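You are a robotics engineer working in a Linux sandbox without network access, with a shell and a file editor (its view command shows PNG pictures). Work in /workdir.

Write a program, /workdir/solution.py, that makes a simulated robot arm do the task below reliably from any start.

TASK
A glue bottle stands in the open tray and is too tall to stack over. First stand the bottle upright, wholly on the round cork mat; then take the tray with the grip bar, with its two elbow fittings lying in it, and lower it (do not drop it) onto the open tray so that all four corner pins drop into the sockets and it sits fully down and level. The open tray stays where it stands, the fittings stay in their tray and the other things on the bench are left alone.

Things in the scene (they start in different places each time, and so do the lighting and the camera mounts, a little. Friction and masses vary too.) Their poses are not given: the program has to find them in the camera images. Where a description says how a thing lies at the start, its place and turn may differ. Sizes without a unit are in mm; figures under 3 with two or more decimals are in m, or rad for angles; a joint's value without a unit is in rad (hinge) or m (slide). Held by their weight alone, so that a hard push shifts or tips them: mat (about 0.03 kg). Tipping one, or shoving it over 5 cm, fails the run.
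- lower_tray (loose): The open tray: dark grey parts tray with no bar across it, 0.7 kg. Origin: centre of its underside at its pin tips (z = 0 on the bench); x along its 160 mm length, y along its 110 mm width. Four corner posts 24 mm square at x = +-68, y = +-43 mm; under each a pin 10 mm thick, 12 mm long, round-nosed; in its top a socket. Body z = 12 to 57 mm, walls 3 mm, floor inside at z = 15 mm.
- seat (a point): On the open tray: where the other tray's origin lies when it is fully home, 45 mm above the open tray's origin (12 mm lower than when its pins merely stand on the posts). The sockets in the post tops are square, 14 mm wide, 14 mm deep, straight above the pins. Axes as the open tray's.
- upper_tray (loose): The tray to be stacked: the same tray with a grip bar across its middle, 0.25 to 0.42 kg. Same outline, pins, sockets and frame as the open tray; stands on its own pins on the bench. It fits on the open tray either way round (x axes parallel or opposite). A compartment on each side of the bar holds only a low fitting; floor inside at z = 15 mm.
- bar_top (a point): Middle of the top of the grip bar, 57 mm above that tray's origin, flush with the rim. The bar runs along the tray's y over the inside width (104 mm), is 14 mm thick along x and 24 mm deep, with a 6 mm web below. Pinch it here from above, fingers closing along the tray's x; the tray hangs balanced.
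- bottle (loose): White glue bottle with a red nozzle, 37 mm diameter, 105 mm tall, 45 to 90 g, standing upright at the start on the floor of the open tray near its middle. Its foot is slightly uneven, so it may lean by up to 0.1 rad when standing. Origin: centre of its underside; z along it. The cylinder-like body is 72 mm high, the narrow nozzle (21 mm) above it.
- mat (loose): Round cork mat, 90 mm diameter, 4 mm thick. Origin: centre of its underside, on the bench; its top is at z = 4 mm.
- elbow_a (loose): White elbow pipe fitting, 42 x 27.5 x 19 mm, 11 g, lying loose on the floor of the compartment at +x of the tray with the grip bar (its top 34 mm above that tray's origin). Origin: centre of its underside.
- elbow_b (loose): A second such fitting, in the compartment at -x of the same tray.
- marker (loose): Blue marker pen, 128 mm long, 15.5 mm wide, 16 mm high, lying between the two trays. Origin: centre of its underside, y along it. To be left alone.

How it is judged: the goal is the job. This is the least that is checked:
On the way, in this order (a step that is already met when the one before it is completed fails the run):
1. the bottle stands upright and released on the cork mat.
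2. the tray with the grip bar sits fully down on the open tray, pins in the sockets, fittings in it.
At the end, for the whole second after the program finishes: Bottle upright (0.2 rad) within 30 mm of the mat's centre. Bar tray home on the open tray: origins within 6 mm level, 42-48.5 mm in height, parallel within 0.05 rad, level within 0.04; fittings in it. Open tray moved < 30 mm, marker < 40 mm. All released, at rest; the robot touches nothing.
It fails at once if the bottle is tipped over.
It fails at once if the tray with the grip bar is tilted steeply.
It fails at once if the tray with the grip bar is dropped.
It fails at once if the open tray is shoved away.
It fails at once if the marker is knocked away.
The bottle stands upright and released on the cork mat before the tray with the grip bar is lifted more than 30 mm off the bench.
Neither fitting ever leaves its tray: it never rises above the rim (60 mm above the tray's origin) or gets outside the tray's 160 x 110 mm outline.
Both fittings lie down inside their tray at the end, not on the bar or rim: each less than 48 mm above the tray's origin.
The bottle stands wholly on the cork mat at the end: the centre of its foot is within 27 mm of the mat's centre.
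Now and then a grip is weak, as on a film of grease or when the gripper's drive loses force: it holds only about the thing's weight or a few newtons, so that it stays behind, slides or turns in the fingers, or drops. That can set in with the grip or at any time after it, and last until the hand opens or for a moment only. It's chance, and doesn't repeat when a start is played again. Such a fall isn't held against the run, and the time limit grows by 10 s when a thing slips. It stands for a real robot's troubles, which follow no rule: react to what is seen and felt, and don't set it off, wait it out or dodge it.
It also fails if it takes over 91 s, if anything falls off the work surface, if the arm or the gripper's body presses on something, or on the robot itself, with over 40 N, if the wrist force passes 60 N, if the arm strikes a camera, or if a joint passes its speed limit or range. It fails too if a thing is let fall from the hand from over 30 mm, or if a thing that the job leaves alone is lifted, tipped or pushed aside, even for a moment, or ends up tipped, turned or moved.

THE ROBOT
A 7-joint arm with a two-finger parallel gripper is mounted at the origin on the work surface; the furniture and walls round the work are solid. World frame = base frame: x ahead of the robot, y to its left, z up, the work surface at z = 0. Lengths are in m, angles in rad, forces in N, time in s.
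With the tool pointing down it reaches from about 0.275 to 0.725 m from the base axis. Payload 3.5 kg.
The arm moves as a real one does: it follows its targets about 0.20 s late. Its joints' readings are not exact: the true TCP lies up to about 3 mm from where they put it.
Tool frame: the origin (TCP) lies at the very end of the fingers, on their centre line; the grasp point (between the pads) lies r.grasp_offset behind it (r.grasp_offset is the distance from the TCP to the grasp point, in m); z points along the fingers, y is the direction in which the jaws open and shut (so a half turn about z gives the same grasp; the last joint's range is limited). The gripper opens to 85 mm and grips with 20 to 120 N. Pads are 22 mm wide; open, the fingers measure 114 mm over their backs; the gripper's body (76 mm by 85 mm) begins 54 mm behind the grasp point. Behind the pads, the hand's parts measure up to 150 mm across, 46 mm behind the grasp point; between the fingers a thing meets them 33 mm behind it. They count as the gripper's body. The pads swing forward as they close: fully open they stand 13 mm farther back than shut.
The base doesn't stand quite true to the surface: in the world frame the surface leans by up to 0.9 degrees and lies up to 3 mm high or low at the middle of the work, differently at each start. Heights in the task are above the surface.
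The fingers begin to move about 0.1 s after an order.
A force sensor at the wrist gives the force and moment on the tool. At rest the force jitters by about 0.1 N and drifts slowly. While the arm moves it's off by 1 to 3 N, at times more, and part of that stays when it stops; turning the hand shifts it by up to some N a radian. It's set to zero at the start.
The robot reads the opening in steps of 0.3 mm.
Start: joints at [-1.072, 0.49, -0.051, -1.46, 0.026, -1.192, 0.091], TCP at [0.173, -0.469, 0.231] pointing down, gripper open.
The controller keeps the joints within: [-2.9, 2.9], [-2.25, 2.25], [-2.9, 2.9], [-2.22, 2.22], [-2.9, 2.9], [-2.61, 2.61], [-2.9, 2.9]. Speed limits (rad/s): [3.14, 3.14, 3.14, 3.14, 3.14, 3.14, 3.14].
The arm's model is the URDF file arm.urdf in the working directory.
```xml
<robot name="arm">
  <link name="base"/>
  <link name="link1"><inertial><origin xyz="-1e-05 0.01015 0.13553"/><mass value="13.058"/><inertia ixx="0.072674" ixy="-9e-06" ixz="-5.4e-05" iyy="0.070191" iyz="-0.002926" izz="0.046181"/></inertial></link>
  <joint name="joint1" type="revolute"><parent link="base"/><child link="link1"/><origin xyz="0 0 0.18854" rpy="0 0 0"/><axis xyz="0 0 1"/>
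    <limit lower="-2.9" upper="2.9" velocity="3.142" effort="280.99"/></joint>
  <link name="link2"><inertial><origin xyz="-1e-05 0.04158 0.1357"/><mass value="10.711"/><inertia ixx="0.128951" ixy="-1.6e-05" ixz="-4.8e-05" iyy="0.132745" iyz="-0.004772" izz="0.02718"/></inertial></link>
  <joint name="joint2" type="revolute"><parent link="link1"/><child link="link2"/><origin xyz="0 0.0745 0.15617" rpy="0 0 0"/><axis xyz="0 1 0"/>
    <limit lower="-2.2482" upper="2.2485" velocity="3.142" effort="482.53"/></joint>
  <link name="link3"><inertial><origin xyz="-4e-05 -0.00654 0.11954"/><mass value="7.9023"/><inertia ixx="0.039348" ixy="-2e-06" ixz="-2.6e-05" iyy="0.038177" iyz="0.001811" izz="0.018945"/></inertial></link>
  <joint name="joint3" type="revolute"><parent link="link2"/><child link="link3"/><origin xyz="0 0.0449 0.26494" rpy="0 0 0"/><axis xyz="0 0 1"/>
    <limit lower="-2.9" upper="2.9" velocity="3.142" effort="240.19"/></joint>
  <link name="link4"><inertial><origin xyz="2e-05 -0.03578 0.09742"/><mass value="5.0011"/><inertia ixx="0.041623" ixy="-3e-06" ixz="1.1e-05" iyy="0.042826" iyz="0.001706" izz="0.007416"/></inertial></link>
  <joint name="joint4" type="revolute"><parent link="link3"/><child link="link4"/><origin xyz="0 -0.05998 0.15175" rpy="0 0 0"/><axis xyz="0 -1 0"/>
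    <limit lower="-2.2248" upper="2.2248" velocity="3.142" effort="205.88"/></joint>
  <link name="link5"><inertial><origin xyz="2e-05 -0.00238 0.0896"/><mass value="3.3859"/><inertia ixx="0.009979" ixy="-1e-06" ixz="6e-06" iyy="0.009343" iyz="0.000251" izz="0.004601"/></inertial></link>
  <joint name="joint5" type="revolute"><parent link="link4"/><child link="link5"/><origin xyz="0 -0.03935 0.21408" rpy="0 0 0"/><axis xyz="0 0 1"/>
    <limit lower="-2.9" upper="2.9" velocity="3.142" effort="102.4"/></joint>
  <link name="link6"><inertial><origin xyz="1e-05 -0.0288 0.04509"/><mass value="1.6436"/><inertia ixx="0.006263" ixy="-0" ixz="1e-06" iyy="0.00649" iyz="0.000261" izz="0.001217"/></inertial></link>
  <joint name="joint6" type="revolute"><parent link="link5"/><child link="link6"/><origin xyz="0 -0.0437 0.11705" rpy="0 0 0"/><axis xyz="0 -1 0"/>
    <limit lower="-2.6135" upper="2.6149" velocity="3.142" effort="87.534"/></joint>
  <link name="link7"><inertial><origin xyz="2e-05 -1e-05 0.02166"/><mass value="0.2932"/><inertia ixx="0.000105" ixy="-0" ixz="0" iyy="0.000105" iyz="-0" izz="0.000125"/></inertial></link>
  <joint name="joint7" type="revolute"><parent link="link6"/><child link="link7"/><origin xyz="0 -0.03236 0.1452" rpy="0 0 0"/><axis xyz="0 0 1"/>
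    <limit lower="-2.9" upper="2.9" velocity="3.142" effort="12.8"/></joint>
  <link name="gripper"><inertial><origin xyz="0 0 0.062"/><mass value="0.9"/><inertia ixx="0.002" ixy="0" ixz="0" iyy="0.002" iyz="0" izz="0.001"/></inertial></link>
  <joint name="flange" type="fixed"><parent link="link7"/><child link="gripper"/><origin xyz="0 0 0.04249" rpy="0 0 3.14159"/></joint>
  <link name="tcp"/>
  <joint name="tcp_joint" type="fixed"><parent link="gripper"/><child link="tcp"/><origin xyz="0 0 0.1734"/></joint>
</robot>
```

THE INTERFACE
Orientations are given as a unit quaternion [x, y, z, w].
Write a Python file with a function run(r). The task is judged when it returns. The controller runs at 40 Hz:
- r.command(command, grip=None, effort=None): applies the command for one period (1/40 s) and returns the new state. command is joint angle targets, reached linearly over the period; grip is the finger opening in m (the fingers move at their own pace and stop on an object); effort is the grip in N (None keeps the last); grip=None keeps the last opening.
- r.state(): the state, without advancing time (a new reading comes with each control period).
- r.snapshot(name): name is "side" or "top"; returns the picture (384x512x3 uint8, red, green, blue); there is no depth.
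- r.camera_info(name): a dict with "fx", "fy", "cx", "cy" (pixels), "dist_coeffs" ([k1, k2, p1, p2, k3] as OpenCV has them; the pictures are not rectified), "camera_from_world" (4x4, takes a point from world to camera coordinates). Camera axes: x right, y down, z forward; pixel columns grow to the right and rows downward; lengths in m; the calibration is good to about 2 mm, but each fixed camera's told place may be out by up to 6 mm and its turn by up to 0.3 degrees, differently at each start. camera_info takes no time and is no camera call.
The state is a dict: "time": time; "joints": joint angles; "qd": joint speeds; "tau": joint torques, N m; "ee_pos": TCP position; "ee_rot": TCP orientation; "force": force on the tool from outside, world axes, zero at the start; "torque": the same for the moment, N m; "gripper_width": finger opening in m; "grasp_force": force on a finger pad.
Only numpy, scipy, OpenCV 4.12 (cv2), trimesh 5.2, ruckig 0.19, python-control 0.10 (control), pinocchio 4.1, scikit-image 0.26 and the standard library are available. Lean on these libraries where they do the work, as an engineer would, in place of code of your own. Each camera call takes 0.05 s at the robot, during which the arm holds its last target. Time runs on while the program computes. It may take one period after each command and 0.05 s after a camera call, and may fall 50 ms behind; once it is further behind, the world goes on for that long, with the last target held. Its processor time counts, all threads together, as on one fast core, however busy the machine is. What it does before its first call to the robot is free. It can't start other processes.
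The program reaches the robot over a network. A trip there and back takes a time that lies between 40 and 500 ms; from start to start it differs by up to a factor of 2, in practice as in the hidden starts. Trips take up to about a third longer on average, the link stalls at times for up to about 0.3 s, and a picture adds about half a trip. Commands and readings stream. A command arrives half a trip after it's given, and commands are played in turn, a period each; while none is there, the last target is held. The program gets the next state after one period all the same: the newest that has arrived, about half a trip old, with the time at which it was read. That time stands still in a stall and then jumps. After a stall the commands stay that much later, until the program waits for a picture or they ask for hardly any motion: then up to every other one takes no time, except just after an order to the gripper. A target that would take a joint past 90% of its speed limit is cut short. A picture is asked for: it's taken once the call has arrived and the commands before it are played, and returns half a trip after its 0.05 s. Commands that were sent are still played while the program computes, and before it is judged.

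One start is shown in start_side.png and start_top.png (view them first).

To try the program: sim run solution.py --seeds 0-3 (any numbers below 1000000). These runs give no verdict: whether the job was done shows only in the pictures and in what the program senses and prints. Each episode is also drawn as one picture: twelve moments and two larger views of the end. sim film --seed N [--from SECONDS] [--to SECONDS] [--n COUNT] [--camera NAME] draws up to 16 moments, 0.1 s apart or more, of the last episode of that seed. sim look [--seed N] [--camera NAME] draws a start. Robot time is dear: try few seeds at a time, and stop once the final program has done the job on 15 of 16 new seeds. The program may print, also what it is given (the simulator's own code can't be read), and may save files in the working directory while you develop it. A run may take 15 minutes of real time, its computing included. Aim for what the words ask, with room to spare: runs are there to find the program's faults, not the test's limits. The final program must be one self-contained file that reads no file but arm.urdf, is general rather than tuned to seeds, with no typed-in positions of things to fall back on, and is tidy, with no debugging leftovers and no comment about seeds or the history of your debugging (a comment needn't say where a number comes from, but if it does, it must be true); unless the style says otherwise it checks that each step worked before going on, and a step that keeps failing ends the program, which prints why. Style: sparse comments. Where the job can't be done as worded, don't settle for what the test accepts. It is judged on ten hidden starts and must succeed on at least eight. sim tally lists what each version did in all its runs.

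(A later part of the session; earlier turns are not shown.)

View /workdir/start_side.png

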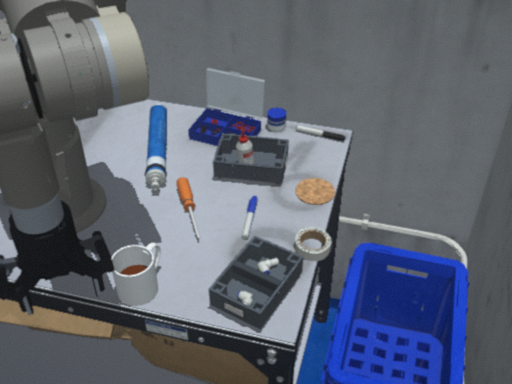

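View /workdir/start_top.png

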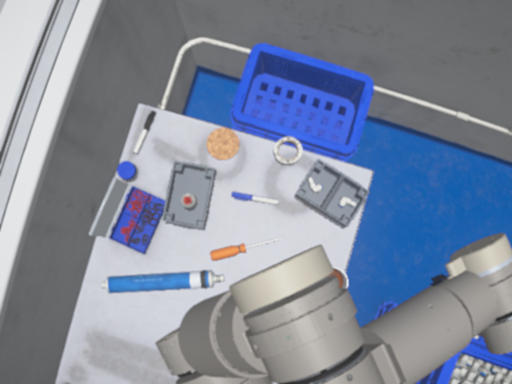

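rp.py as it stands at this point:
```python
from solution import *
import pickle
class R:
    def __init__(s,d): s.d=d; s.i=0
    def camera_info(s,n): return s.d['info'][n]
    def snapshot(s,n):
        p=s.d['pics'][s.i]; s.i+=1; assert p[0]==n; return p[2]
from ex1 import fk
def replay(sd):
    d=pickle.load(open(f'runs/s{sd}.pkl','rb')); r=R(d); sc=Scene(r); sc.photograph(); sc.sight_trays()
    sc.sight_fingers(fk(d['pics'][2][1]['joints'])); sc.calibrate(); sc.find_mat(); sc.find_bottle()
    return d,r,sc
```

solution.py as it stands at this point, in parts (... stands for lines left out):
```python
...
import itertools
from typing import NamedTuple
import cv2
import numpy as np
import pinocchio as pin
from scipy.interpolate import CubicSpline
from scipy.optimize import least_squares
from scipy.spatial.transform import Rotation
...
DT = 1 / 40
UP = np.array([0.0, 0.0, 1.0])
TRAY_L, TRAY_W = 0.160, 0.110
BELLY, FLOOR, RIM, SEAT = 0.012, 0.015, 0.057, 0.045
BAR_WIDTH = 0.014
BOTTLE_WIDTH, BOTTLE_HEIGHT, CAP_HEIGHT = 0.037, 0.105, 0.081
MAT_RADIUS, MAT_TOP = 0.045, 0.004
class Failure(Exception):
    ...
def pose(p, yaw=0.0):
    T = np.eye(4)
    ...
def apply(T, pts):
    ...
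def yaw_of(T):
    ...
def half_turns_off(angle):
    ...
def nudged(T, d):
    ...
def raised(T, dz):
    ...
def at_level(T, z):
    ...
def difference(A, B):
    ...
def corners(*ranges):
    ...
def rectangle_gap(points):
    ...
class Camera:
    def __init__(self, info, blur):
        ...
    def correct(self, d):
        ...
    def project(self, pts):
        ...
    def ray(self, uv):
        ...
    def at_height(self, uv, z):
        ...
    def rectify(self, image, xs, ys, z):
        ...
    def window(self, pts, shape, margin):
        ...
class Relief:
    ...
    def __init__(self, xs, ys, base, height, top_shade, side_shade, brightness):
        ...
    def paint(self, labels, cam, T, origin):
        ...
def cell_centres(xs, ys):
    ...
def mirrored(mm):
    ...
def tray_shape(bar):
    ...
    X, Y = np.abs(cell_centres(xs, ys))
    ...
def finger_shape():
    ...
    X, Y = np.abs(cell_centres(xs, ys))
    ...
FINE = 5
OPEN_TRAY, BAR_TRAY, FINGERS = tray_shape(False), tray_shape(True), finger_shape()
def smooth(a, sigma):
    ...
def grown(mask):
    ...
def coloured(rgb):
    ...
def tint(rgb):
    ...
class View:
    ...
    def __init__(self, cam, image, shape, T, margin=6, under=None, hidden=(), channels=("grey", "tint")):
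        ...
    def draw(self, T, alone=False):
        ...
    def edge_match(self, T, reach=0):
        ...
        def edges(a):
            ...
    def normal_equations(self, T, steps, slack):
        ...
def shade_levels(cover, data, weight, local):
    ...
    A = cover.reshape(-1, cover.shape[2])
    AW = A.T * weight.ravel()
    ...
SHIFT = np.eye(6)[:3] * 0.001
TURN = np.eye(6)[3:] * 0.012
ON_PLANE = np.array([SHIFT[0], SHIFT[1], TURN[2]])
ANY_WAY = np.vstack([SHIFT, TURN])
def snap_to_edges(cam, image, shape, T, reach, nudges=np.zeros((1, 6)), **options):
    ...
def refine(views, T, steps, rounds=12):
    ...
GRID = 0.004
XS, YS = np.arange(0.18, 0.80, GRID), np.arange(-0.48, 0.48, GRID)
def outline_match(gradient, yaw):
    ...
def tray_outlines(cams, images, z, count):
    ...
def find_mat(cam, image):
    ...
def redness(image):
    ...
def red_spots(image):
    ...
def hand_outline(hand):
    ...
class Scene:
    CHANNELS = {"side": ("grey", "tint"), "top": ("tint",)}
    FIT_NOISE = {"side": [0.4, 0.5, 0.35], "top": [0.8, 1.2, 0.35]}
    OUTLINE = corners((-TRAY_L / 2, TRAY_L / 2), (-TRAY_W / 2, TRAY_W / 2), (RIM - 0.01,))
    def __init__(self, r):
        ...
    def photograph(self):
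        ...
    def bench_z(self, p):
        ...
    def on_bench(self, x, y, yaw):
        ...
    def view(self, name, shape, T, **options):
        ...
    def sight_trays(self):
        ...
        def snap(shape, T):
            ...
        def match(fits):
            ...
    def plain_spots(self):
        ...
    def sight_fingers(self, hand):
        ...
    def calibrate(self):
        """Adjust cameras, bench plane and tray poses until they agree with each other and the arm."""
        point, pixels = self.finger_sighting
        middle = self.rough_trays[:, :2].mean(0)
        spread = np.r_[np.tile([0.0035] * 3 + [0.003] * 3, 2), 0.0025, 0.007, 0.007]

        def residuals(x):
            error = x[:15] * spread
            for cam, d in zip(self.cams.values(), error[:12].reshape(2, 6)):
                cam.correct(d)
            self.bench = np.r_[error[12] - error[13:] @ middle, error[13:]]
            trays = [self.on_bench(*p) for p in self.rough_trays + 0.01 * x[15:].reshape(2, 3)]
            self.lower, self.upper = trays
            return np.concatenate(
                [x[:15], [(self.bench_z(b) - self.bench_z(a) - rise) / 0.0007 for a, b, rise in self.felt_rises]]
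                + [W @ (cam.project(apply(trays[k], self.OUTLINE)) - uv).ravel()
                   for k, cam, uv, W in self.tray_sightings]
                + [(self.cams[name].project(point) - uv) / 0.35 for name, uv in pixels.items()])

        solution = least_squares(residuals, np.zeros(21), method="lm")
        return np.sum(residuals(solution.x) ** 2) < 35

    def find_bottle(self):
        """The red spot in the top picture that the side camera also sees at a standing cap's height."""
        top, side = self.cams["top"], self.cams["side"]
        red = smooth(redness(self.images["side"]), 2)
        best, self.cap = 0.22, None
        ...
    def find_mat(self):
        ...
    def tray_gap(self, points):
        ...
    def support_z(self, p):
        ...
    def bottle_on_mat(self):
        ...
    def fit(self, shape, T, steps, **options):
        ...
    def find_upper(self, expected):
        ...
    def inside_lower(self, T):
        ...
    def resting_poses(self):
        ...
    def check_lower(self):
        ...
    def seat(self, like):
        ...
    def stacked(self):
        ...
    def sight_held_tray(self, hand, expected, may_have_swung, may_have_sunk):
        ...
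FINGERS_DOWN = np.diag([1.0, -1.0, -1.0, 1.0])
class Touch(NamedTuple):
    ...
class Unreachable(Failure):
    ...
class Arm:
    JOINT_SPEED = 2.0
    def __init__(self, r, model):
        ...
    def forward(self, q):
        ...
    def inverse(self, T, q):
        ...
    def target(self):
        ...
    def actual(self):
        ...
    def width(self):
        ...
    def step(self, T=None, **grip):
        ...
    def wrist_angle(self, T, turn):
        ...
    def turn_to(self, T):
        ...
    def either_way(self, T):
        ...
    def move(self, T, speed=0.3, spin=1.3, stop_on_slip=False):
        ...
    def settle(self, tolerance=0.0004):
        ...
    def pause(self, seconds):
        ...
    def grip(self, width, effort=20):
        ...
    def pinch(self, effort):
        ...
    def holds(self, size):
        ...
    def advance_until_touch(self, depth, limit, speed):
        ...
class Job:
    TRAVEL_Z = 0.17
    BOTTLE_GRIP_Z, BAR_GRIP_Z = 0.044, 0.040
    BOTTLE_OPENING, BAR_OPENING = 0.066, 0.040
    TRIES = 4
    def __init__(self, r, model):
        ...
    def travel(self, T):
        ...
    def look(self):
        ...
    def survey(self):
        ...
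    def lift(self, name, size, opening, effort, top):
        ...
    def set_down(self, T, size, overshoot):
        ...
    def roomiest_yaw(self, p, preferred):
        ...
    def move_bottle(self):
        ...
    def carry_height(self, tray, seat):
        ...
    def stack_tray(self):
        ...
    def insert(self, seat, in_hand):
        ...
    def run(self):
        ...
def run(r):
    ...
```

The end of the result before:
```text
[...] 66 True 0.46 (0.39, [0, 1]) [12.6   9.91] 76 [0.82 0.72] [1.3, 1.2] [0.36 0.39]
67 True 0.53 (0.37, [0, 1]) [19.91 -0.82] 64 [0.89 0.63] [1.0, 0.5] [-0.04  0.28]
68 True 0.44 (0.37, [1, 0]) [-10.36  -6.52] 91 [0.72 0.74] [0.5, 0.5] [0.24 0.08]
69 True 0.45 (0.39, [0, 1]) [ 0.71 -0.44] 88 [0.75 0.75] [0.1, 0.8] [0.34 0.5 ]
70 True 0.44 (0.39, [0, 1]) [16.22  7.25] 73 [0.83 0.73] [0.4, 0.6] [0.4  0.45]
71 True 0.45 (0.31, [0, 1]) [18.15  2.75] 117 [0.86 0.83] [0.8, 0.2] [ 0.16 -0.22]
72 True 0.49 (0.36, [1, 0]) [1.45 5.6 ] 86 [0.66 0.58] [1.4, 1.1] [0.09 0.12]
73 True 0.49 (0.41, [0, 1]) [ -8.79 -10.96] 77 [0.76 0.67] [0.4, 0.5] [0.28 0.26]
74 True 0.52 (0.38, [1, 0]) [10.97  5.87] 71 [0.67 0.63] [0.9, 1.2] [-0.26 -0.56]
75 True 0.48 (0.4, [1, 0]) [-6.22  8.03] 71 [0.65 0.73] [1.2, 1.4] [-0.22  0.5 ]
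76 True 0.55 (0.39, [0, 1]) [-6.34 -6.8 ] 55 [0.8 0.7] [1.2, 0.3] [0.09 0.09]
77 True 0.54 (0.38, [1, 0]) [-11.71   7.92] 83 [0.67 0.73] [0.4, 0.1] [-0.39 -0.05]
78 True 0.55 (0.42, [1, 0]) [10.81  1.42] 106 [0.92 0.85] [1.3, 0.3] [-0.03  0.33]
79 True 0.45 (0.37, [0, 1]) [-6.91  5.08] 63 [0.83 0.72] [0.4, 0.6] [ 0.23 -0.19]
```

```bash
cd /workdir; cat > t12.py <<'E'
from solution import *
import pickle,sys
from multiprocessing import Pool
np.set_printoptions(precision=2,suppress=True,linewidth=200)
class R:
    def __init__(s,d): s.d=d
    def camera_info(s,n): return s.d['info'][n]
    def snapshot(s,n): return s.d['im'][n]
def one(s):
    rng=np.random.default_rng(s)
    sc=Scene(R(pickle.load(open(f'data/s{s}.pkl','rb')))); sc.photograph(); sc.sight_trays(); out=[]
    for (x,y,a),sh in zip(sc.rough_trays,(OPEN_TRAY,BAR_TRAY)):
        for n,c in sc.cams.items():
            res=[]
            for _ in range(5):
                T=pose([x+rng.uniform(-.002,.002),y+rng.uniform(-.003,.003),0],a+rng.uniform(-.025,.025))
                _,T=snap_to_edges(c,sc.images[n],sh,T,7,np.outer((-4,0,4),TURN[2])); T=refine([sc.view(n,sh,T)],T,ON_PLANE,*map(int,sys.argv[1:]))
                res.append([T[0,3]*1e3,T[1,3]*1e3,np.degrees(half_turns_off(yaw_of(T)-a))])
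            out.append(np.ptp(res,axis=0))
    return np.array(out)
if __name__=='__main__':
    O=np.array(Pool(4).map(one,range(80)))
    print(np.median(O,0),np.percentile(O,95,axis=0))
    for s in range(80):
        if (O[s]/[1,1,.6]).max()>1: print(s,*O[s])
E
OMP_NUM_THREADS=1 OPENBLAS_NUM_THREADS=1 python3 t12.py; OMP_NUM_THREADS=1 OPENBLAS_NUM_THREADS=1 python3 t12.py 25
```

```text
[[0.09 0.14 0.06]
 [0.05 0.04 0.03]
 [0.11 0.11 0.06]
 [0.06 0.07 0.04]] [[0.49 1.1  0.19]
 [0.14 0.13 0.09]
 [0.59 0.73 0.37]
 [0.16 0.18 0.17]]
0 [0.34 1.16 0.19] [0.04 0.08 0.03] [0.03 0.04 0.03] [0.03 0.03 0.04]
20 [0.24 1.69 0.09] [0.01 0.16 0.02] [0.4  0.24 0.31] [0.12 0.47 0.45]
34 [0.13 0.36 0.05] [0.06 0.04 0.02] [1.25 0.37 0.09] [0.08 0.09 0.04]
38 [0.07 1.17 0.41] [0.09 0.05 0.09] [0.08 0.03 0.03] [0.03 0.03 0.04]
51 [0.07 1.1  0.14] [0.09 0.01 0.07] [0.37 1.13 0.07] [0.04 0.06 0.03]
77 [0.71 1.98 0.12] [0.02 0.04 0.02] [0.04 0.03 0.03] [0.08 0.06 0.05]
[[0.08 0.14 0.06]
 [0.05 0.04 0.03]
 [0.1  0.12 0.05]
 [0.06 0.07 0.04]] [[0.49 1.1  0.19]
 [0.14 0.13 0.09]
 [0.59 0.68 0.26]
 [0.16 0.18 0.17]]
0 [0.33 1.16 0.15] [0.04 0.08 0.03] [0.03 0.04 0.03] [0.03 0.03 0.04]
20 [0.49 1.92 0.17] [0.02 0.22 0.04] [0.37 0.12 0.33] [0.12 0.47 0.45]
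34 [0.13 0.36 0.05] [0.06 0.04 0.02] [1.21 0.27 0.07] [0.08 0.09 0.04]
38 [0.03 1.16 0.45] [0.09 0.05 0.09] [0.08 0.06 0.03] [0.03 0.03 0.04]
51 [0.07 1.1  0.14] [0.09 0.01 0.07] [0.37 1.13 0.07] [0.04 0.06 0.03]
77 [0.71 1.98 0.12] [0.02 0.04 0.02] [0.04 0.03 0.03] [0.08 0.06 0.05]
```

```bash
cd /workdir; cat > t13.py <<'E'
import solution
from t12 import *
def one(s):
    keep=[]; 
    def ls(f,x,**k): o=least_squares(f,x,**k); keep.append(f(o.x)); return o
    solution.least_squares=ls
    sc=Scene(R(pickle.load(open(f'data/s{s}.pkl','rb')))); sc.photograph(); sc.sight_trays(); sc.finger_sighting=(np.r_[.4,0,.17],{}); sc.calibrate(); return keep[0]
O=np.array(Pool(4).map(one,range(80))); c=(O**2).sum(1); print(np.sort(c)); print(O[:,15:].std(0))
for s in np.argsort(-c)[:4]: print(s,O[s,15:])
E
OMP_NUM_THREADS=1 OPENBLAS_NUM_THREADS=1 python3 t13.py
```

```text
[ 0.79  0.83  1.11  1.27  1.27  1.36  1.58  1.79  1.93  2.09  2.12  2.17  2.28  2.3   2.36  2.36  2.42  2.43  2.47  2.62  2.74  2.75  2.79  2.83  2.84  2.85  2.89  2.96  3.04  3.14  3.32  3.34  3.47
  3.51  3.51  3.83  3.94  4.    4.07  4.17  4.38  4.4   4.52  4.55  4.67  4.74  4.82  4.84  4.98  5.02  5.08  5.14  5.36  5.38  5.41  5.49  5.55  5.58  5.62  5.72  6.14  6.25  6.48  6.56  6.71  6.77
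  7.01  7.41  7.43  8.16  8.33  9.99 10.04 11.56 12.   12.03 12.47 13.67 25.31 35.35]
[0.49 0.46 0.5  0.25 0.19 0.5  0.49 0.42 0.6  0.25 0.17 0.6 ]
20 [-0.53  1.4  -0.49  0.28 -0.59  0.5   0.59 -1.17  3.11 -0.31  0.5  -3.17]
24 [-0.73 -1.63  1.5   0.36  0.67 -1.49  0.79  1.16 -0.73 -0.39 -0.47  0.72]
74 [ 0.53  0.94  0.77 -0.27 -0.4  -0.78 -0.31 -0.71 -1.06  0.16  0.3   1.07]
40 [-0.01  0.07  0.21  0.   -0.03 -0.21  0.21  0.12 -1.31 -0.1  -0.05  1.3 ]
```

```bash
cd /workdir; python3 - <<'E'
s=open('part_task.py').read()
def rep(a,b):
    global s
    assert s.count(a)==1,a
    s=s.replace(a,b)
rep('''        solution = least_squares(residuals, np.zeros(21), method="lm")
        return np.sum(residuals(solution.x) ** 2) < 35
''','''        solution = least_squares(residuals, np.zeros(21), loss="soft_l1", f_scale=2, ftol=1e-5)
        residuals(solution.x)
        return solution.cost < 40
''')
open('part_task.py','w').write(s)
E
cat part_vision.py part_task.py > solution.py; cat > t14.py <<'E'
from rp import *
import time
np.set_printoptions(precision=2,suppress=True,linewidth=200)
for sd in (3,5,6,12,13,20,8,24):
    d=pickle.load(open(f'runs/s{sd}.pkl','rb')); P=d['pics']; sc=Scene(R(d)); sc.images={n:im for n,_,im in P[:2]}; sc.sight_trays()
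    class Q:
        def snapshot(s,n): return {a:im for a,_,im in P[2:4]}[n]
    sc.r=Q(); sc.sight_fingers(fk(P[2][1]['joints'])); t=time.time(); ok=sc.calibrate(); t=time.time()-t; sc.find_mat(); print(sd,ok,round(t,2))
    for i in range(4,len(P)-1):
        if P[i][0]=='side' and P[i+1][0]=='top':
            sc.images={n:im for n,_,im in P[i:i+2]}; t=time.time(); sc.find_upper(sc.seat(sc.upper)); D=difference(sc.upper,sc.seat(sc.upper)); t=time.time()-t
            sc.find_bottle(); L=sc.lower.copy(); st=sc.stacked(); sc.check_lower(); print('  ',i,round(t,1),D[:3]*1e3,np.degrees(D[3:]),st,sc.bottle_on_mat(),difference(sc.lower,L)[:2]*1e3); sc.lower=L
E
python3 t14.py; cat solution.py
```

```text
3 True 0.03
   4 3.0 [ -14.73 -384.87  -46.85] [  0.55  -1.39 -63.61] False True [0. 0.]
   6 2.8 [   5.25 -171.76  -44.1 ] [ -0.59   0.78 -16.74] False True [0. 0.]
   9 0.3 [-1.16  0.92 -2.81] [-0.41 -0.88 -0.03] True True [-1.63  2.  ]
5 True 0.03
   4 2.6 [ 13.68 385.01 -36.75] [-0.52 -0.27 -4.92] False True [0. 0.]
   6 2.5 [  2.05 151.51 -43.32] [ 2.5  -1.46  6.31] False True [0. 0.]
   9 0.2 [ 0.44 -2.41 -0.51] [-0.2  -0.71 -1.08] True True [0. 0.]
6 True 0.04
   4 2.6 [ -19.47 -219.89  -46.1 ] [ 0.   -0.18 71.35] False True [0. 0.]
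   6 2.6 [ -7.84 -52.52  -1.05] [ -0.34   0.33 -22.92] False True [0. 0.]
   9 0.2 [-0.38 -0.97 -0.63] [-0.4   0.49  0.13] True True [0. 0.]
12 True 0.03
   4 2.7 [ -88.86 -303.5   -45.94] [  0.26  -0.66 -40.09] False True [0. 0.]
   6 2.9 [-16.25 -61.25  -0.66] [-0.25 -0.28 -8.37] False True [0.38 1.18]
   9 0.3 [ 0.44 -1.17 -0.26] [-0.76 -0.26 -0.41] True True [0. 0.]
13 True 0.03
   4 3.2 [ -49.59 -273.48  -45.84] [ 0.07 -0.17 54.07] False True [0. 0.]
   6 0.3 [ -1.12 -10.57  11.34] [0.65 0.4  2.12] False True [2.43 0.85]
   9 0.2 [ 2.07 -0.51  0.26] [ 0.24  0.55 -0.33] True True [-0.7   3.45]
20 True 0.03
   4 3.1 [ 44.42 273.06 -50.22] [-1.14  0.78 71.58] False True [0. 0.]
   7 0.4 [ 0.62 -0.9   0.46] [ 0.29  0.45 -0.01] True True [ 0.64 -1.21]
8 True 0.03
   4 3.1 [112.68 318.15 -44.46] [ -0.67   0.42 -89.74] False False [0. 0.]
   6 3.0 [112.48 317.16 -43.77] [ -0.81   0.39 -89.68] False False [0. 0.]
   8 2.9 [112.51 317.89 -44.21] [ -0.74   0.48 -89.7 ] False True [0. 0.]
   11 0.3 [-0.52 -0.64  0.57] [-1.06  0.72  0.06] True True [ 1.88 -0.43]
24 True 0.04
   4 2.9 [  1.75 275.1  -40.65] [ -0.82   0.72 -33.86] False True [0. 0.]
   7 0.2 [ 0.04  1.27 -0.69] [-0.78 -0.28  0.23] True True [-1.64  2.25]
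"""Stand the glue bottle on the cork mat, then stack the bar tray on the open tray."""
import itertools
from typing import NamedTuple

import cv2
import numpy as np
import pinocchio as pin
from scipy.interpolate import CubicSpline
from scipy.optimize import least_squares
from scipy.spatial.transform import Rotation

cv2.setNumThreads(1)

DT = 1 / 40
UP = np.array([0.0, 0.0, 1.0])
TRAY_L, TRAY_W = 0.160, 0.110
BELLY, FLOOR, RIM, SEAT = 0.012, 0.015, 0.057, 0.045
BAR_WIDTH = 0.014
BOTTLE_WIDTH, BOTTLE_HEIGHT, CAP_HEIGHT = 0.037, 0.105, 0.081
MAT_RADIUS, MAT_TOP = 0.045, 0.004


class Failure(Exception):
    pass


# ---------------------------------------------------------------- geometry

def pose(p, yaw=0.0):
    T = np.eye(4)
    T[:3, :3] = Rotation.from_euler("z", yaw).as_matrix()
    T[:3, 3] = p
    return T


def apply(T, pts):
    return np.asarray(pts) @ T[:3, :3].T + T[:3, 3]


def yaw_of(T):
    return np.arctan2(T[1, 0], T[0, 0])


def half_turns_off(angle):
    return (angle + np.pi / 2) % np.pi - np.pi / 2


def nudged(T, d):
    """T shifted by d[:3] and turned about its own origin by d[3:], both in world axes."""
    out = T.copy()
    out[:3, 3] += d[:3]
    out[:3, :3] = pin.exp3(np.asarray(d[3:], float)) @ T[:3, :3]
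    return out


def raised(T, dz):
    return nudged(T, [0, 0, dz, 0, 0, 0])


def at_level(T, z):
    return raised(T, z - T[2, 3])


def difference(A, B):
    """The nudge that takes B to A."""
    return np.r_[A[:3, 3] - B[:3, 3], pin.log3(A[:3, :3] @ B[:3, :3].T)]


def corners(*ranges):
    return np.array(list(itertools.product(*ranges)), float)


def rectangle_gap(points):
    """How far points given in a tray's frame lie outside its outline."""
    return np.linalg.norm(np.maximum(np.abs(points[..., :2]) - [TRAY_L / 2, TRAY_W / 2], 0), axis=-1)


class Camera:
    def __init__(self, info, blur):
        self.K = np.array([[info["fx"], 0, info["cx"]], [0, info["fy"], info["cy"]], [0, 0, 1]])
        self.dist = np.asarray(info["dist_coeffs"], float)
        self.told = np.linalg.inv(info["camera_from_world"])
        self.blur = blur
        self.correct(np.zeros(6))

    def correct(self, d):
        self.mount = nudged(self.told, d)
        self.eye = self.mount[:3, 3]

    def project(self, pts):
        p = (np.asarray(pts) - self.eye) @ self.mount[:3, :3]
        x, y = p[..., 0] / p[..., 2], p[..., 1] / p[..., 2]
        k1, k2, p1, p2, k3 = self.dist
        r2 = x * x + y * y
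        gain = 1 + r2 * (k1 + r2 * (k2 + r2 * k3))
        u = x * gain + 2 * p1 * x * y + p2 * (r2 + 2 * x * x)
        v = y * gain + p1 * (r2 + 2 * y * y) + 2 * p2 * x * y
        return np.stack([u, v], -1) * np.diag(self.K)[:2] + self.K[:2, 2]

    def ray(self, uv):
        xy = cv2.undistortPoints(np.array([[uv]], float), self.K, self.dist)[0, 0]
        d = self.mount[:3, :3] @ [*xy, 1]
        return d / np.linalg.norm(d)

    def at_height(self, uv, z):
        d = self.ray(uv)
        return self.eye + d * (z - self.eye[2]) / d[2]

    def rectify(self, image, xs, ys, z):
        X, Y = np.meshgrid(xs, ys)
        uv = self.project(np.stack([X, Y, np.full_like(X, z)], -1)).astype(np.float32)
        return cv2.remap(image, uv, None, cv2.INTER_LINEAR, borderMode=cv2.BORDER_REPLICATE)

    def window(self, pts, shape, margin):
        uv = self.project(pts)
        lo = np.maximum(np.floor(uv.min(0) - margin), 0).astype(int)
        hi = np.minimum(np.ceil(uv.max(0) + margin), shape[1::-1]).astype(int)
        return np.s_[lo[1]:hi[1], lo[0]:hi[0]]


# ---------------------------------------------------------------- shapes and their fitting

class Relief:
    """A solid of upright columns on a grid. Faces that look alike share a shade; 0 is background."""

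    def __init__(self, xs, ys, base, height, top_shade, side_shade, brightness):
        self.xs, self.ys, self.brightness = xs, ys, np.float32(brightness)
        self.box = corners(xs[[0, -1]], ys[[0, -1]], (base, height.max()))
        around = np.pad(height, 1, constant_values=base)
        faces = []
        for (i, j), z in np.ndenumerate(height):
            if z == base:
                continue
            c = [(xs[i], ys[j]), (xs[i + 1], ys[j]), (xs[i + 1], ys[j + 1]), (xs[i], ys[j + 1])]
            for k, (di, dj) in enumerate([(0, -1), (1, 0), (0, 1), (-1, 0)]):
                low, a, b = around[i + 1 + di, j + 1 + dj], c[k], c[(k + 1) % 4]
                if low < z:
                    quad = [(*a, low), (*b, low), (*b, z), (*a, z)]
                    faces.append((quad, (di, dj, 0), side_shade(i, j, di != 0, low == base), (i, j)))
            faces.append(([(*p, z) for p in c], UP, top_shade[i, j], (i, j)))
        self.quads, self.normals, self.shades, self.cells = map(np.array, zip(*faces))

    def paint(self, labels, cam, T, origin):
        eye = apply(np.linalg.inv(T), cam.eye)
        seen = np.flatnonzero(np.sum((eye - self.quads[:, 0]) * self.normals, 1) > 0)
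        nearest = [np.searchsorted(self.xs, eye[0]) - 1, np.searchsorted(self.ys, eye[1]) - 1]
        seen = seen[np.argsort(-np.abs(self.cells[seen] - nearest).sum(1), kind="stable")]
        uv = (cam.project(apply(T, self.quads[seen])) - origin + 0.5) * FINE - 0.5
        for quad, shade in zip(np.round(uv * 16).astype(np.int32), self.shades[seen].tolist()):
            cv2.fillConvexPoly(labels, quad, shade, shift=4)


def cell_centres(xs, ys):
    return np.meshgrid((xs[1:] + xs[:-1]) / 2, (ys[1:] + ys[:-1]) / 2, indexing="ij")


def mirrored(mm):
    return np.r_[-np.array(mm[::-1]), mm] / 1000


def tray_shape(bar):
    xs, ys = mirrored([7, 56, 61, 75, 77, 80]), mirrored([31, 36, 50, 52, 55])
    X, Y = np.abs(cell_centres(xs, ys))
    height = np.full(X.shape, FLOOR)
    height[(X > 0.077) | (Y > 0.052) | (X > 0.056) & (Y > 0.031) | bar & (X < 0.007)] = RIM
    height[(abs(X - 0.068) < 0.007) & (abs(Y - 0.043) < 0.007)] = RIM - 0.014
    return Relief(xs, ys, BELLY, height, np.where(height == RIM, 1, 2),
                  lambda i, j, end, outer: 3 + end + 2 * outer, [2.2, 1.3, 1.2, 0.8, 0.8, 0.8, 0.8])


def finger_shape():
    """The finger ends, 40 mm open: x towards the hand, y along the jaws, z across the pads."""
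    xs, ys = np.array([2.5, 8.5, 39, 52]) / 1000, mirrored([20, 21.3, 27.7, 34])
    X, Y = np.abs(cell_centres(xs, ys))
    height = np.where(Y > 0.0277, 0.0075, 0.011)
    height[X > 0.039] = 0.0125
    height[(Y < 0.02) | (Y > 0.0277) & (X < 0.0085)] = -0.011
    pad = (X < 0.039) & (Y > 0.0213) & (Y < 0.0277)
    return Relief(xs, ys, -0.011, height, np.where(pad, 2, 1),
                  lambda i, j, end, outer: 3 if pad[i, j] else 1, [1.2, 0.35, 1.8, 1.0])


FINE = 5
OPEN_TRAY, BAR_TRAY, FINGERS = tray_shape(False), tray_shape(True), finger_shape()


def smooth(a, sigma):
    return cv2.GaussianBlur(a, (0, 0), sigma)


def grown(mask):
    return cv2.dilate(mask.astype(np.uint8), np.ones((3, 3), np.uint8)) > 0


def coloured(rgb):
    return np.ptp(rgb, axis=2) > 0.2 * rgb.max(2) + 8


def tint(rgb):
    """Greenness compared with the bench: it sets the trays apart from their shadows."""
    plain = rgb[~coloured(rgb)]
    bench = np.median(plain[plain.sum(1) >= np.percentile(plain.sum(1), 70)], 0)
    return rgb @ (np.float32([-0.75, 1, -0.25]) * bench.mean() / bench)


class View:
    """The patch of one picture around a shape, to be compared with drawings of that shape."""

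    def __init__(self, cam, image, shape, T, margin=6, under=None, hidden=(), channels=("grey", "tint")):
        self.cam, self.shape, self.under = cam, shape, under
        roi = cam.window(apply(T, shape.box), image.shape, margin)
        self.origin = np.array([roi[1].start, roi[0].start])
        rgb = image[roi].astype(np.float32)
        self.grey = grey = rgb.mean(2)
        self.size = grey.shape[::-1]
        blocked = np.zeros(grey.shape, np.uint8)
        for pts in hidden:
            cv2.fillConvexPoly(blocked, cv2.convexHull(np.int32(np.round(cam.project(pts) - self.origin))), 1)
        self.blocked = blocked = blocked > 0
        if shape is not FINGERS:
            # Leave out the bottle, the fittings and the labels, but not the sunlit rim.
            cover = self.draw(T)
            inside = cover[..., 0] < 0.02
            bright = (grey > 1.4 * np.percentile(grey[inside], 80)) & ~grown(cover[..., 1] > 0.1)
            blocked = blocked | grown(inside & (coloured(rgb) | bright))
        self.layers = []
        if "grey" in channels:
            self.layers.append(dict(data=grey, usable=~blocked, noise=3.0, shadowed=True))
        if "tint" in channels:
            usable = ~(blocked | grown(coloured(rgb)))
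            self.layers.append(dict(data=tint(rgb), usable=usable, noise=1.2, shadowed=False))
        for layer in self.layers:
            layer["weight"] = layer["usable"].astype(np.float32)
            layer["slope"] = smooth(np.hypot(*np.gradient(layer["data"])), 1)

    def draw(self, T, alone=False):
        """How much of each pixel each shade covers."""
        labels = np.zeros((self.size[1] * FINE, self.size[0] * FINE), np.uint8)
        if self.under is not None and not alone:
            OPEN_TRAY.paint(labels, self.cam, self.under, self.origin)
        self.shape.paint(labels, self.cam, T, self.origin)
        cover = [cv2.resize((labels == k).view(np.uint8) * np.uint8(255), self.size, interpolation=cv2.INTER_AREA)
                 for k in range(len(self.shape.brightness))]
        return smooth(np.dstack(cover).astype(np.float32) / 255, self.cam.blur)

    def edge_match(self, T, reach=0):
        """How well the drawn edges match the picture, for each shift of up to reach pixels."""
        def edges(a):
            g = np.dstack(np.gradient(np.log(a)))
            g /= np.sqrt(np.sum(g * g, 2, keepdims=True) + 0.04 ** 2)
            return (g * ~self.blocked[..., None]).astype(np.float32)
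        drawn = edges(self.draw(T) @ self.shape.brightness)
        if self.under is not None:
            drawn *= self.draw(T, alone=True)[..., :1] < 0.95
        drawn = drawn[reach:self.size[1] - reach, reach:self.size[0] - reach]
        return cv2.matchTemplate(edges(self.grey + 10), drawn, cv2.TM_CCORR) / (np.sum(drawn ** 2) + 1)

    def normal_equations(self, T, steps, slack):
        cover = self.draw(T)
        slopes = [(self.draw(nudged(T, s)) - self.draw(nudged(T, -s))) / 2 for s in steps]
        outline = np.minimum(1, 8 * cover[..., 0] * (1 - cover[..., 0]))
        H, g = 0, 0
        for layer in self.layers:
            levels = shade_levels(cover, layer["data"], layer["weight"], layer["shadowed"])
            model = np.sum(cover * levels, 2)
            error = layer["data"] - model
            contrast = np.hypot(*np.gradient(model))
            variance = layer["noise"] ** 2 + (0.3 * contrast) ** 2
            layer["weight"] = layer["usable"] / (1 + error ** 2 / (4 * variance + (slack * layer["slope"]) ** 2))
            if layer["shadowed"]:
                variance = variance + (0.8 * outline * contrast) ** 2
            J = np.stack([np.sum(s * levels, 2).ravel() for s in slopes], 1)
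            JW = J.T * (layer["weight"] / variance).ravel()
            H, g = H + JW @ J, g + JW @ error.ravel()
        return H, g


def shade_levels(cover, data, weight, local):
    """The value of each shade that best explains the picture; with local, varying across it."""
    A = cover.reshape(-1, cover.shape[2])
    AW = A.T * weight.ravel()
    level = np.linalg.solve(AW @ A + 0.5 * np.eye(len(AW)), AW @ data.ravel() + 0.5 * np.median(data))
    levels = np.broadcast_to(level.astype(np.float32), cover.shape).copy()
    if local:
        share = cover ** 2 * weight[..., None]
        support = smooth(share, 2.5) + 0.03
        for _ in range(3):
            levels += smooth(share * (data - np.sum(cover * levels, 2))[..., None], 2.5) / support
    return levels


SHIFT = np.eye(6)[:3] * 0.001
TURN = np.eye(6)[3:] * 0.012
ON_PLANE = np.array([SHIFT[0], SHIFT[1], TURN[2]])
ANY_WAY = np.vstack([SHIFT, TURN])


def snap_to_edges(cam, image, shape, T, reach, nudges=np.zeros((1, 6)), **options):
    """Slide the pose at its height, with each nudge in turn, to where its edges match the picture best."""
    view = View(cam, image, shape, T, reach + 4, channels=(), **options)
    best = (-np.inf, T)
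    for nudge in nudges:
        trial = nudged(T, nudge)
        score = view.edge_match(trial, reach)
        j, i = np.unravel_index(score.argmax(), score.shape)
        if score[j, i] > best[0]:
            mid = apply(trial, shape.box.mean(0))
            trial[:3, 3] += cam.at_height(cam.project(mid) + [i - reach, j - reach], mid[2]) - mid
            best = (score[j, i], trial)
    return best


def refine(views, T, steps, rounds=12):
    """Robust Gauss-Newton fit of a pose to the views, moving only along the given steps."""
    for k in range(rounds):
        H, g = map(sum, zip(*(view.normal_equations(T, steps, 4 * 0.6 ** k) for view in views)))
        d = np.clip(1.4 * np.linalg.solve(H + 0.3 * np.eye(len(steps)), g), -3, 3)
        T = nudged(T, d @ steps)
        if k > 2 and np.abs(d).max() < 0.05:
            break
    return T


# ---------------------------------------------------------------- searching the pictures
< truncated lines 356-668 >
...teData()
        self.tcp = model.getFrameId("tcp")
        self.state = r.state()
        self.q = np.array(self.state["joints"])
        self.start = self.target
        self.least_width = self.least_force = 0.0
        self.slipped = False

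    def forward(self, q):
        pin.framesForwardKinematics(self.model, self.data, q)
        return self.data.oMf[self.tcp].homogeneous.copy()

    def inverse(self, T, q):
        q, free = q.copy(), [0, 1, 3, 4, 5, 6]
        for _ in range(20):
            error = difference(T, self.forward(q))
            if np.abs(error).max() < 1e-6:
                break
            J = pin.computeFrameJacobian(self.model, self.data, q, self.tcp, pin.LOCAL_WORLD_ALIGNED)[:, free]
            q[free] += np.linalg.solve(J.T @ J + 1e-6 * np.eye(6), J.T @ error)
        if np.abs(error).max() > 1e-4 or np.any(np.abs(q) > self.model.upperPositionLimit - 0.02):
            raise Unreachable(f"the hand can't reach {np.round(T[:3, 3], 3)}")
        return q

    @property
    def target(self):
        return self.forward(self.q)

    @property
    def actual(self):
        return self.forward(np.array(self.state["joints"]))

    @property
    def width(self):
        return self.state["gripper_width"]

    def step(self, T=None, **grip):
        if T is not None:
            self.q = self.inverse(T, self.q)
        self.state = self.r.command(self.q, **grip)
        if self.width < self.least_width or self.state["grasp_force"] < self.least_force:
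            self.slipped = True

    def wrist_angle(self, T, turn):
        """Roughly where the last joint ends up if the hand turns by this much on its way to T."""
        here = self.target
        return self.q[6] + np.arctan2(T[1, 3], T[0, 3]) - np.arctan2(here[1, 3], here[0, 3]) - turn

    def turn_to(self, T):
        d = T[:3, :3] @ self.target[:3, :3].T
        return np.arctan2(d[1, 0] - d[0, 1], d[0, 0] + d[1, 1])

    def either_way(self, T):
        """T, or the same grasp half a turn round, whichever leaves the last joint more room."""
        other = T @ pose([0, 0, 0], np.pi)
        return min((T, other), key=lambda X: -np.cos(self.wrist_angle(X, self.turn_to(X))))

    def move(self, T, speed=0.3, spin=1.3, stop_on_slip=False):
        """A smooth straight move, turning the way that keeps the last joint in range."""
        start = self.target
        turn = self.turn_to(T)
        turn += 2 * np.pi * np.round(self.wrist_angle(T, turn) / (2 * np.pi))
        d = difference(nudged(T, [0, 0, 0, 0, 0, -turn]), start)
        knots, joints = np.linspace(0, 1, 16), [self.q]
        for s in knots[1:]:
            joints.append(self.inverse(nudged(nudged(start, s * d), [0, 0, 0, 0, 0, s * turn]), joints[-1]))
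        path = CubicSpline(knots, joints)
        cruise = np.linalg.norm(d[:3]) / speed
        duration = max(cruise, 1.2 * np.sqrt(cruise), np.hypot(turn, np.linalg.norm(d[3:])) / spin,
                       1.875 * np.abs(path(knots, 1)).max() / self.JOINT_SPEED, 0.4)
        for u in np.linspace(0, 1, int(duration / DT) + 2)[1:]:
            if stop_on_slip and self.slipped:
                break
            self.q = path(u ** 3 * (10 - 15 * u + 6 * u * u))
            self.step()

    def settle(self, tolerance=0.0004):
        for _ in range(60):
            self.step()
            error = difference(self.actual, self.target)
            if np.linalg.norm(error[:3]) < tolerance and np.linalg.norm(error[3:]) < 8 * tolerance:
                break

    def pause(self, seconds):
        """Hold still; returns the mean force meanwhile."""
        readings = []
        for _ in range(round(seconds / DT)):
            self.step()
            readings.append(self.state["force"])
        return np.mean(readings, 0)

    def grip(self, width, effort=20):
        """Work the fingers and wait until they have come to rest."""
        self.least_width = self.least_force = 0.0
        first = self.width
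        self.step(grip=width, effort=effort)
        began = since = self.state["time"]
        last = self.width
        while self.state["time"] < began + 2.5:
            self.step()
            now = self.state["time"]
            if abs(self.width - last) > 0.0005:
                last, since = self.width, now
            if now > since + 0.2 and (abs(self.width - first) > 0.002 or abs(self.width - width) < 0.002):
                break

    def pinch(self, effort):
        """Close the fingers and from then on watch for the grip giving way."""
        self.grip(0.0, effort)
        self.least_width, self.least_force, self.slipped = self.width - 0.002, 0.7 * effort, False

    def holds(self, size):
        return abs(self.width - size) < 0.005

    def advance_until_touch(self, depth, limit, speed):
        """Creep along the fingers, never far ahead of the newest reading, until pushed back harder than limit.

        Returns the hand's pose at the touch and the force on it, or None if there was no touch."""
        rest = self.pause(0.15)
        start, gone, pushes = self.target, 0.0, [0.0]
        axis = start[:3, 2]
        for _ in range(int((3 * depth / speed + 2) / DT)):
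            hand = self.actual
            reached = (hand[:3, 3] - start[:3, 3]) @ axis
            pushes.append((rest - self.state["force"]) @ axis)
            if min(pushes[-2:]) > limit:
                gone = reached - 0.001
                self.step(start @ pose(gone * UP))
                push = self.pause(0.4) - rest
                if -push @ axis > limit:
                    return Touch(hand, push)
            if reached > depth - 0.0004:
                break
            gone = min(gone + speed * DT, max(gone, reached + 0.4 * speed), depth)
            self.step(start @ pose(gone * UP))
        return None


# ---------------------------------------------------------------- the job

class Job:
    TRAVEL_Z = 0.17
    BOTTLE_GRIP_Z, BAR_GRIP_Z = 0.044, 0.040
    BOTTLE_OPENING, BAR_OPENING = 0.066, 0.040
    TRIES = 4

    def __init__(self, r, model):
        self.arm, self.scene = Arm(r, model), Scene(r)

    def travel(self, T):
        """Take the empty hand up, over everything on the bench, and above T."""
        here = self.arm.target
        if here[2, 3] < self.TRAVEL_Z - 0.001:
            self.arm.move(here @ pose((self.TRAVEL_Z - here[2, 3]) / here[2, 2] * UP), 0.25)
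        self.arm.move(at_level(T, max(self.TRAVEL_Z, T[2, 3])))

    def look(self):
        self.travel(self.arm.either_way(self.arm.start))
        self.arm.settle(0.02)
        self.scene.photograph()

    def survey(self):
        arm, scene = self.arm, self.scene
        scene.photograph()
        scene.sight_trays()
        arm.step(grip=0.040, effort=20)
        for spot in scene.plain_spots()[:30:6]:
            try:
                # Tilted towards the side camera, the fingers show in both pictures.
                arm.move(nudged(pose(spot, np.pi / 2) @ FINGERS_DOWN, [0, 0, 0, -0.75, 0, 0]))
            except Unreachable:
                continue
            arm.settle()
            if scene.sight_fingers(arm.actual) and scene.calibrate():
                break
        else:
            raise Failure("the cameras can't be brought to agree with the arm")
        scene.find_mat()
        scene.find_bottle()

    def lift(self, name, size, opening, effort, top):
        """Grip what is between the fingers and lift it; if the grip is weak, put it back and grip anew."""
        arm = self.arm
        pick = arm.target
        for _ in range(self.TRIES):
            arm.pinch(effort)
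            if not arm.holds(size):
                print(f"the fingers missed the {name}")
                break
            arm.move(top, 0.08, 0.5, stop_on_slip=True)
            arm.settle(0.003)
            if not arm.slipped:
                return True
            print(f"the grip on the {name} gave way while lifting")
            self.set_down(pick, size, 0.001)
            if not arm.holds(size):
                break
            arm.grip(opening)
            arm.move(pick, 0.03)
            arm.settle()
        arm.grip(opening)
        return False

    def set_down(self, T, size, overshoot):
        """Lower what is in the fingers until it rests: with the hand at T, or higher if it has slid."""
        arm = self.arm
        height = np.clip(arm.target[2, 3] - T[2, 3], 0, 0.02 if arm.holds(size) else 0.06)
        if arm.width > 0.003:
            arm.move(raised(T, height), 0.08)
            arm.settle()
        if arm.width > 0.003:
            return arm.advance_until_touch(height + overshoot, 1.5, 0.008)
        return None

    def roomiest_yaw(self, p, preferred):
        """The hand's yaw at p that keeps the open fingers clear of the trays."""
        fingers = corners((-0.011, 0.011), (-0.048, 0.048), (0,))
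        yaws = preferred + np.radians(sorted(range(-90, 90, 10), key=abs))
        return max(yaws, key=lambda yaw: min(self.scene.tray_gap(apply(pose(p, yaw), fingers)).min(), 0.02))

    def move_bottle(self):
        arm, scene = self.arm, self.scene
        foot = scene.cap - CAP_HEIGHT * UP
        place_yaw = self.roomiest_yaw(scene.mat, np.pi / 2)
        in_tray = scene.tray_gap(foot) == 0
        pick_yaw = yaw_of(scene.lower) + np.pi / 2 if in_tray else self.roomiest_yaw(foot, place_yaw)
        pick = arm.either_way(pose(foot + self.BOTTLE_GRIP_Z * UP, pick_yaw) @ FINGERS_DOWN)
        turn = half_turns_off(place_yaw - yaw_of(pick))
        place = pose(scene.mat + self.BOTTLE_GRIP_Z * UP, yaw_of(pick) + turn) @ FINGERS_DOWN
        carry_z = max(scene.bench_z(foot), scene.bench_z(scene.mat)) + RIM + 0.014 + self.BOTTLE_GRIP_Z

        arm.step(grip=self.BOTTLE_OPENING, effort=20)
        self.travel(pick)
        arm.settle(0.003)
        arm.move(pick, 0.1)
        arm.settle()
        if not self.lift("bottle", BOTTLE_WIDTH, self.BOTTLE_OPENING, 35, at_level(pick, carry_z)):
            return
        arm.move(at_level(place, carry_z), 0.12, 0.8)
        arm.settle(0.003)
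        touch = self.set_down(place, BOTTLE_WIDTH, 0.007)
        if arm.slipped:
            print("the grip on the bottle gave way while carrying")
        elif touch and abs(touch.hand[2, 3] - place[2, 3]) < 0.005:
            # The touchdown measures the bench's slope better than the cameras can.
            rise = scene.bench_z(scene.mat) - scene.bench_z(foot) + touch.hand[2, 3] - place[2, 3]
            scene.felt_rises.append((foot, scene.mat, rise))
            scene.calibrate()
        arm.grip(self.BOTTLE_OPENING)

    def carry_height(self, tray, seat):
        """Just over the open tray's rim, or over the bottle if that stands near the way."""
        scene = self.scene
        way = [np.linalg.inv(nudged(tray, s * difference(seat, tray))) for s in np.linspace(0, 1, 30)]
        gap = min(rectangle_gap(apply(T, scene.cap)) for T in way)
        low = max(seat[2, 3], tray[2, 3]) + BELLY + 0.018
        return low if gap > BOTTLE_WIDTH / 2 + 0.02 else scene.mat[2] + BOTTLE_HEIGHT + 0.015

    def stack_tray(self):
        """Returns where the bar tray should be afterwards."""
        arm, scene = self.arm, self.scene
        tray = scene.upper
        pick = arm.either_way(tray @ pose(self.BAR_GRIP_Z * UP, np.pi / 2) @ FINGERS_DOWN)
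        in_hand = np.linalg.inv(pick) @ tray
        arm.step(grip=self.BAR_OPENING, effort=20)
        self.travel(pick @ pose(-0.05 * UP))
        arm.move(pick @ pose(-0.023 * UP), 0.15)
        arm.settle(0.001)
        if arm.advance_until_touch(0.023, 5.0, 0.015):
            print("the fingers met something on the way to the bar")
            return tray

        seat = scene.seat(tray)
        goal = seat @ np.linalg.inv(in_hand)
        if abs(arm.wrist_angle(goal, arm.turn_to(goal))) > 2.6:
            seat = seat @ pose([0, 0, 0], np.pi)
            goal = seat @ np.linalg.inv(in_hand)
        carry_z = self.carry_height(tray, seat) + self.BAR_GRIP_Z
        level = pose([*pick[:2, 3], carry_z], yaw_of(pick)) @ FINGERS_DOWN
        if not self.lift("tray", BAR_WIDTH, self.BAR_OPENING, 70, level):
            return tray
        arm.move(at_level(goal, carry_z), 0.17, 0.8)
        arm.settle(0.003)
        if arm.holds(BAR_WIDTH):
            arm.move(raised(goal, BELLY + 0.018), 0.1)
            arm.settle()
        if arm.holds(BAR_WIDTH):
            self.insert(seat, in_hand)
        if arm.slipped:
            print("the grip on the tray gave way while carrying")
        arm.grip(self.BAR_OPENING)
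        return seat

    def insert(self, seat, in_hand):
        """Line the held tray up by sight and lower it by feel; where the pins miss, look again."""
        arm, scene = self.arm, self.scene
        hand = arm.actual
        tray = scene.sight_held_tray(hand, hand @ in_hand, may_have_swung=arm.slipped, may_have_sunk=arm.slipped)
        for _ in range(self.TRIES):
            goal = seat @ np.linalg.inv(tray) @ hand
            arm.move(goal @ pose(-(BELLY + 0.005) * UP), 0.04)
            arm.settle()
            touch = arm.advance_until_touch(BELLY + 0.011, 5.0, 0.005)
            short = touch.hand[2, 3] - goal[2, 3] if touch else 0.0
            if short < 0.005 or not arm.holds(BAR_WIDTH):
                return
            print(f"the pins stopped {short * 1000:.0f} mm short of home")
            hand = arm.actual
            on_posts = at_level(hand @ np.linalg.inv(goal) @ seat, seat[2, 3] + BELLY - 0.001)
            tray = scene.sight_held_tray(hand, on_posts, may_have_swung=arm.slipped, may_have_sunk=False)
            if np.linalg.norm(tray[:2, 3] - seat[:2, 3]) < 0.003:
                # It looks right, so go by the way the sockets' edges push on the pins' noses.
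                seat = seat.copy()
                seat[:2, 3] += 0.003 * touch.push[:2] / max(np.linalg.norm(touch.push[:2]), 1.0)
            arm.move(raised(arm.target, 0.005), 0.04)

    def run(self):
        scene = self.scene
        self.survey()
        for _ in range(self.TRIES):
            self.move_bottle()
            self.look()
            scene.find_bottle()
            if scene.bottle_on_mat():
                break
        else:
            raise Failure("the bottle could not be stood on the mat")
        for _ in range(self.TRIES):
            expected = self.stack_tray()
            self.look()
            scene.find_upper(expected)
            scene.find_bottle()
            if not scene.bottle_on_mat():
                raise Failure("the bottle has been knocked off the middle of the mat")
            if scene.stacked():
                break
            scene.check_lower()
        else:
            raise Failure("the bar tray could not be seated")


def run(r):
    job = Job(r, pin.buildModelFromUrdf("arm.urdf"))
    try:
        job.run()
        print("done: the bottle stands on the mat and the bar tray is home")
    except Failure as why:
        print(f"stopped: {why}")
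```

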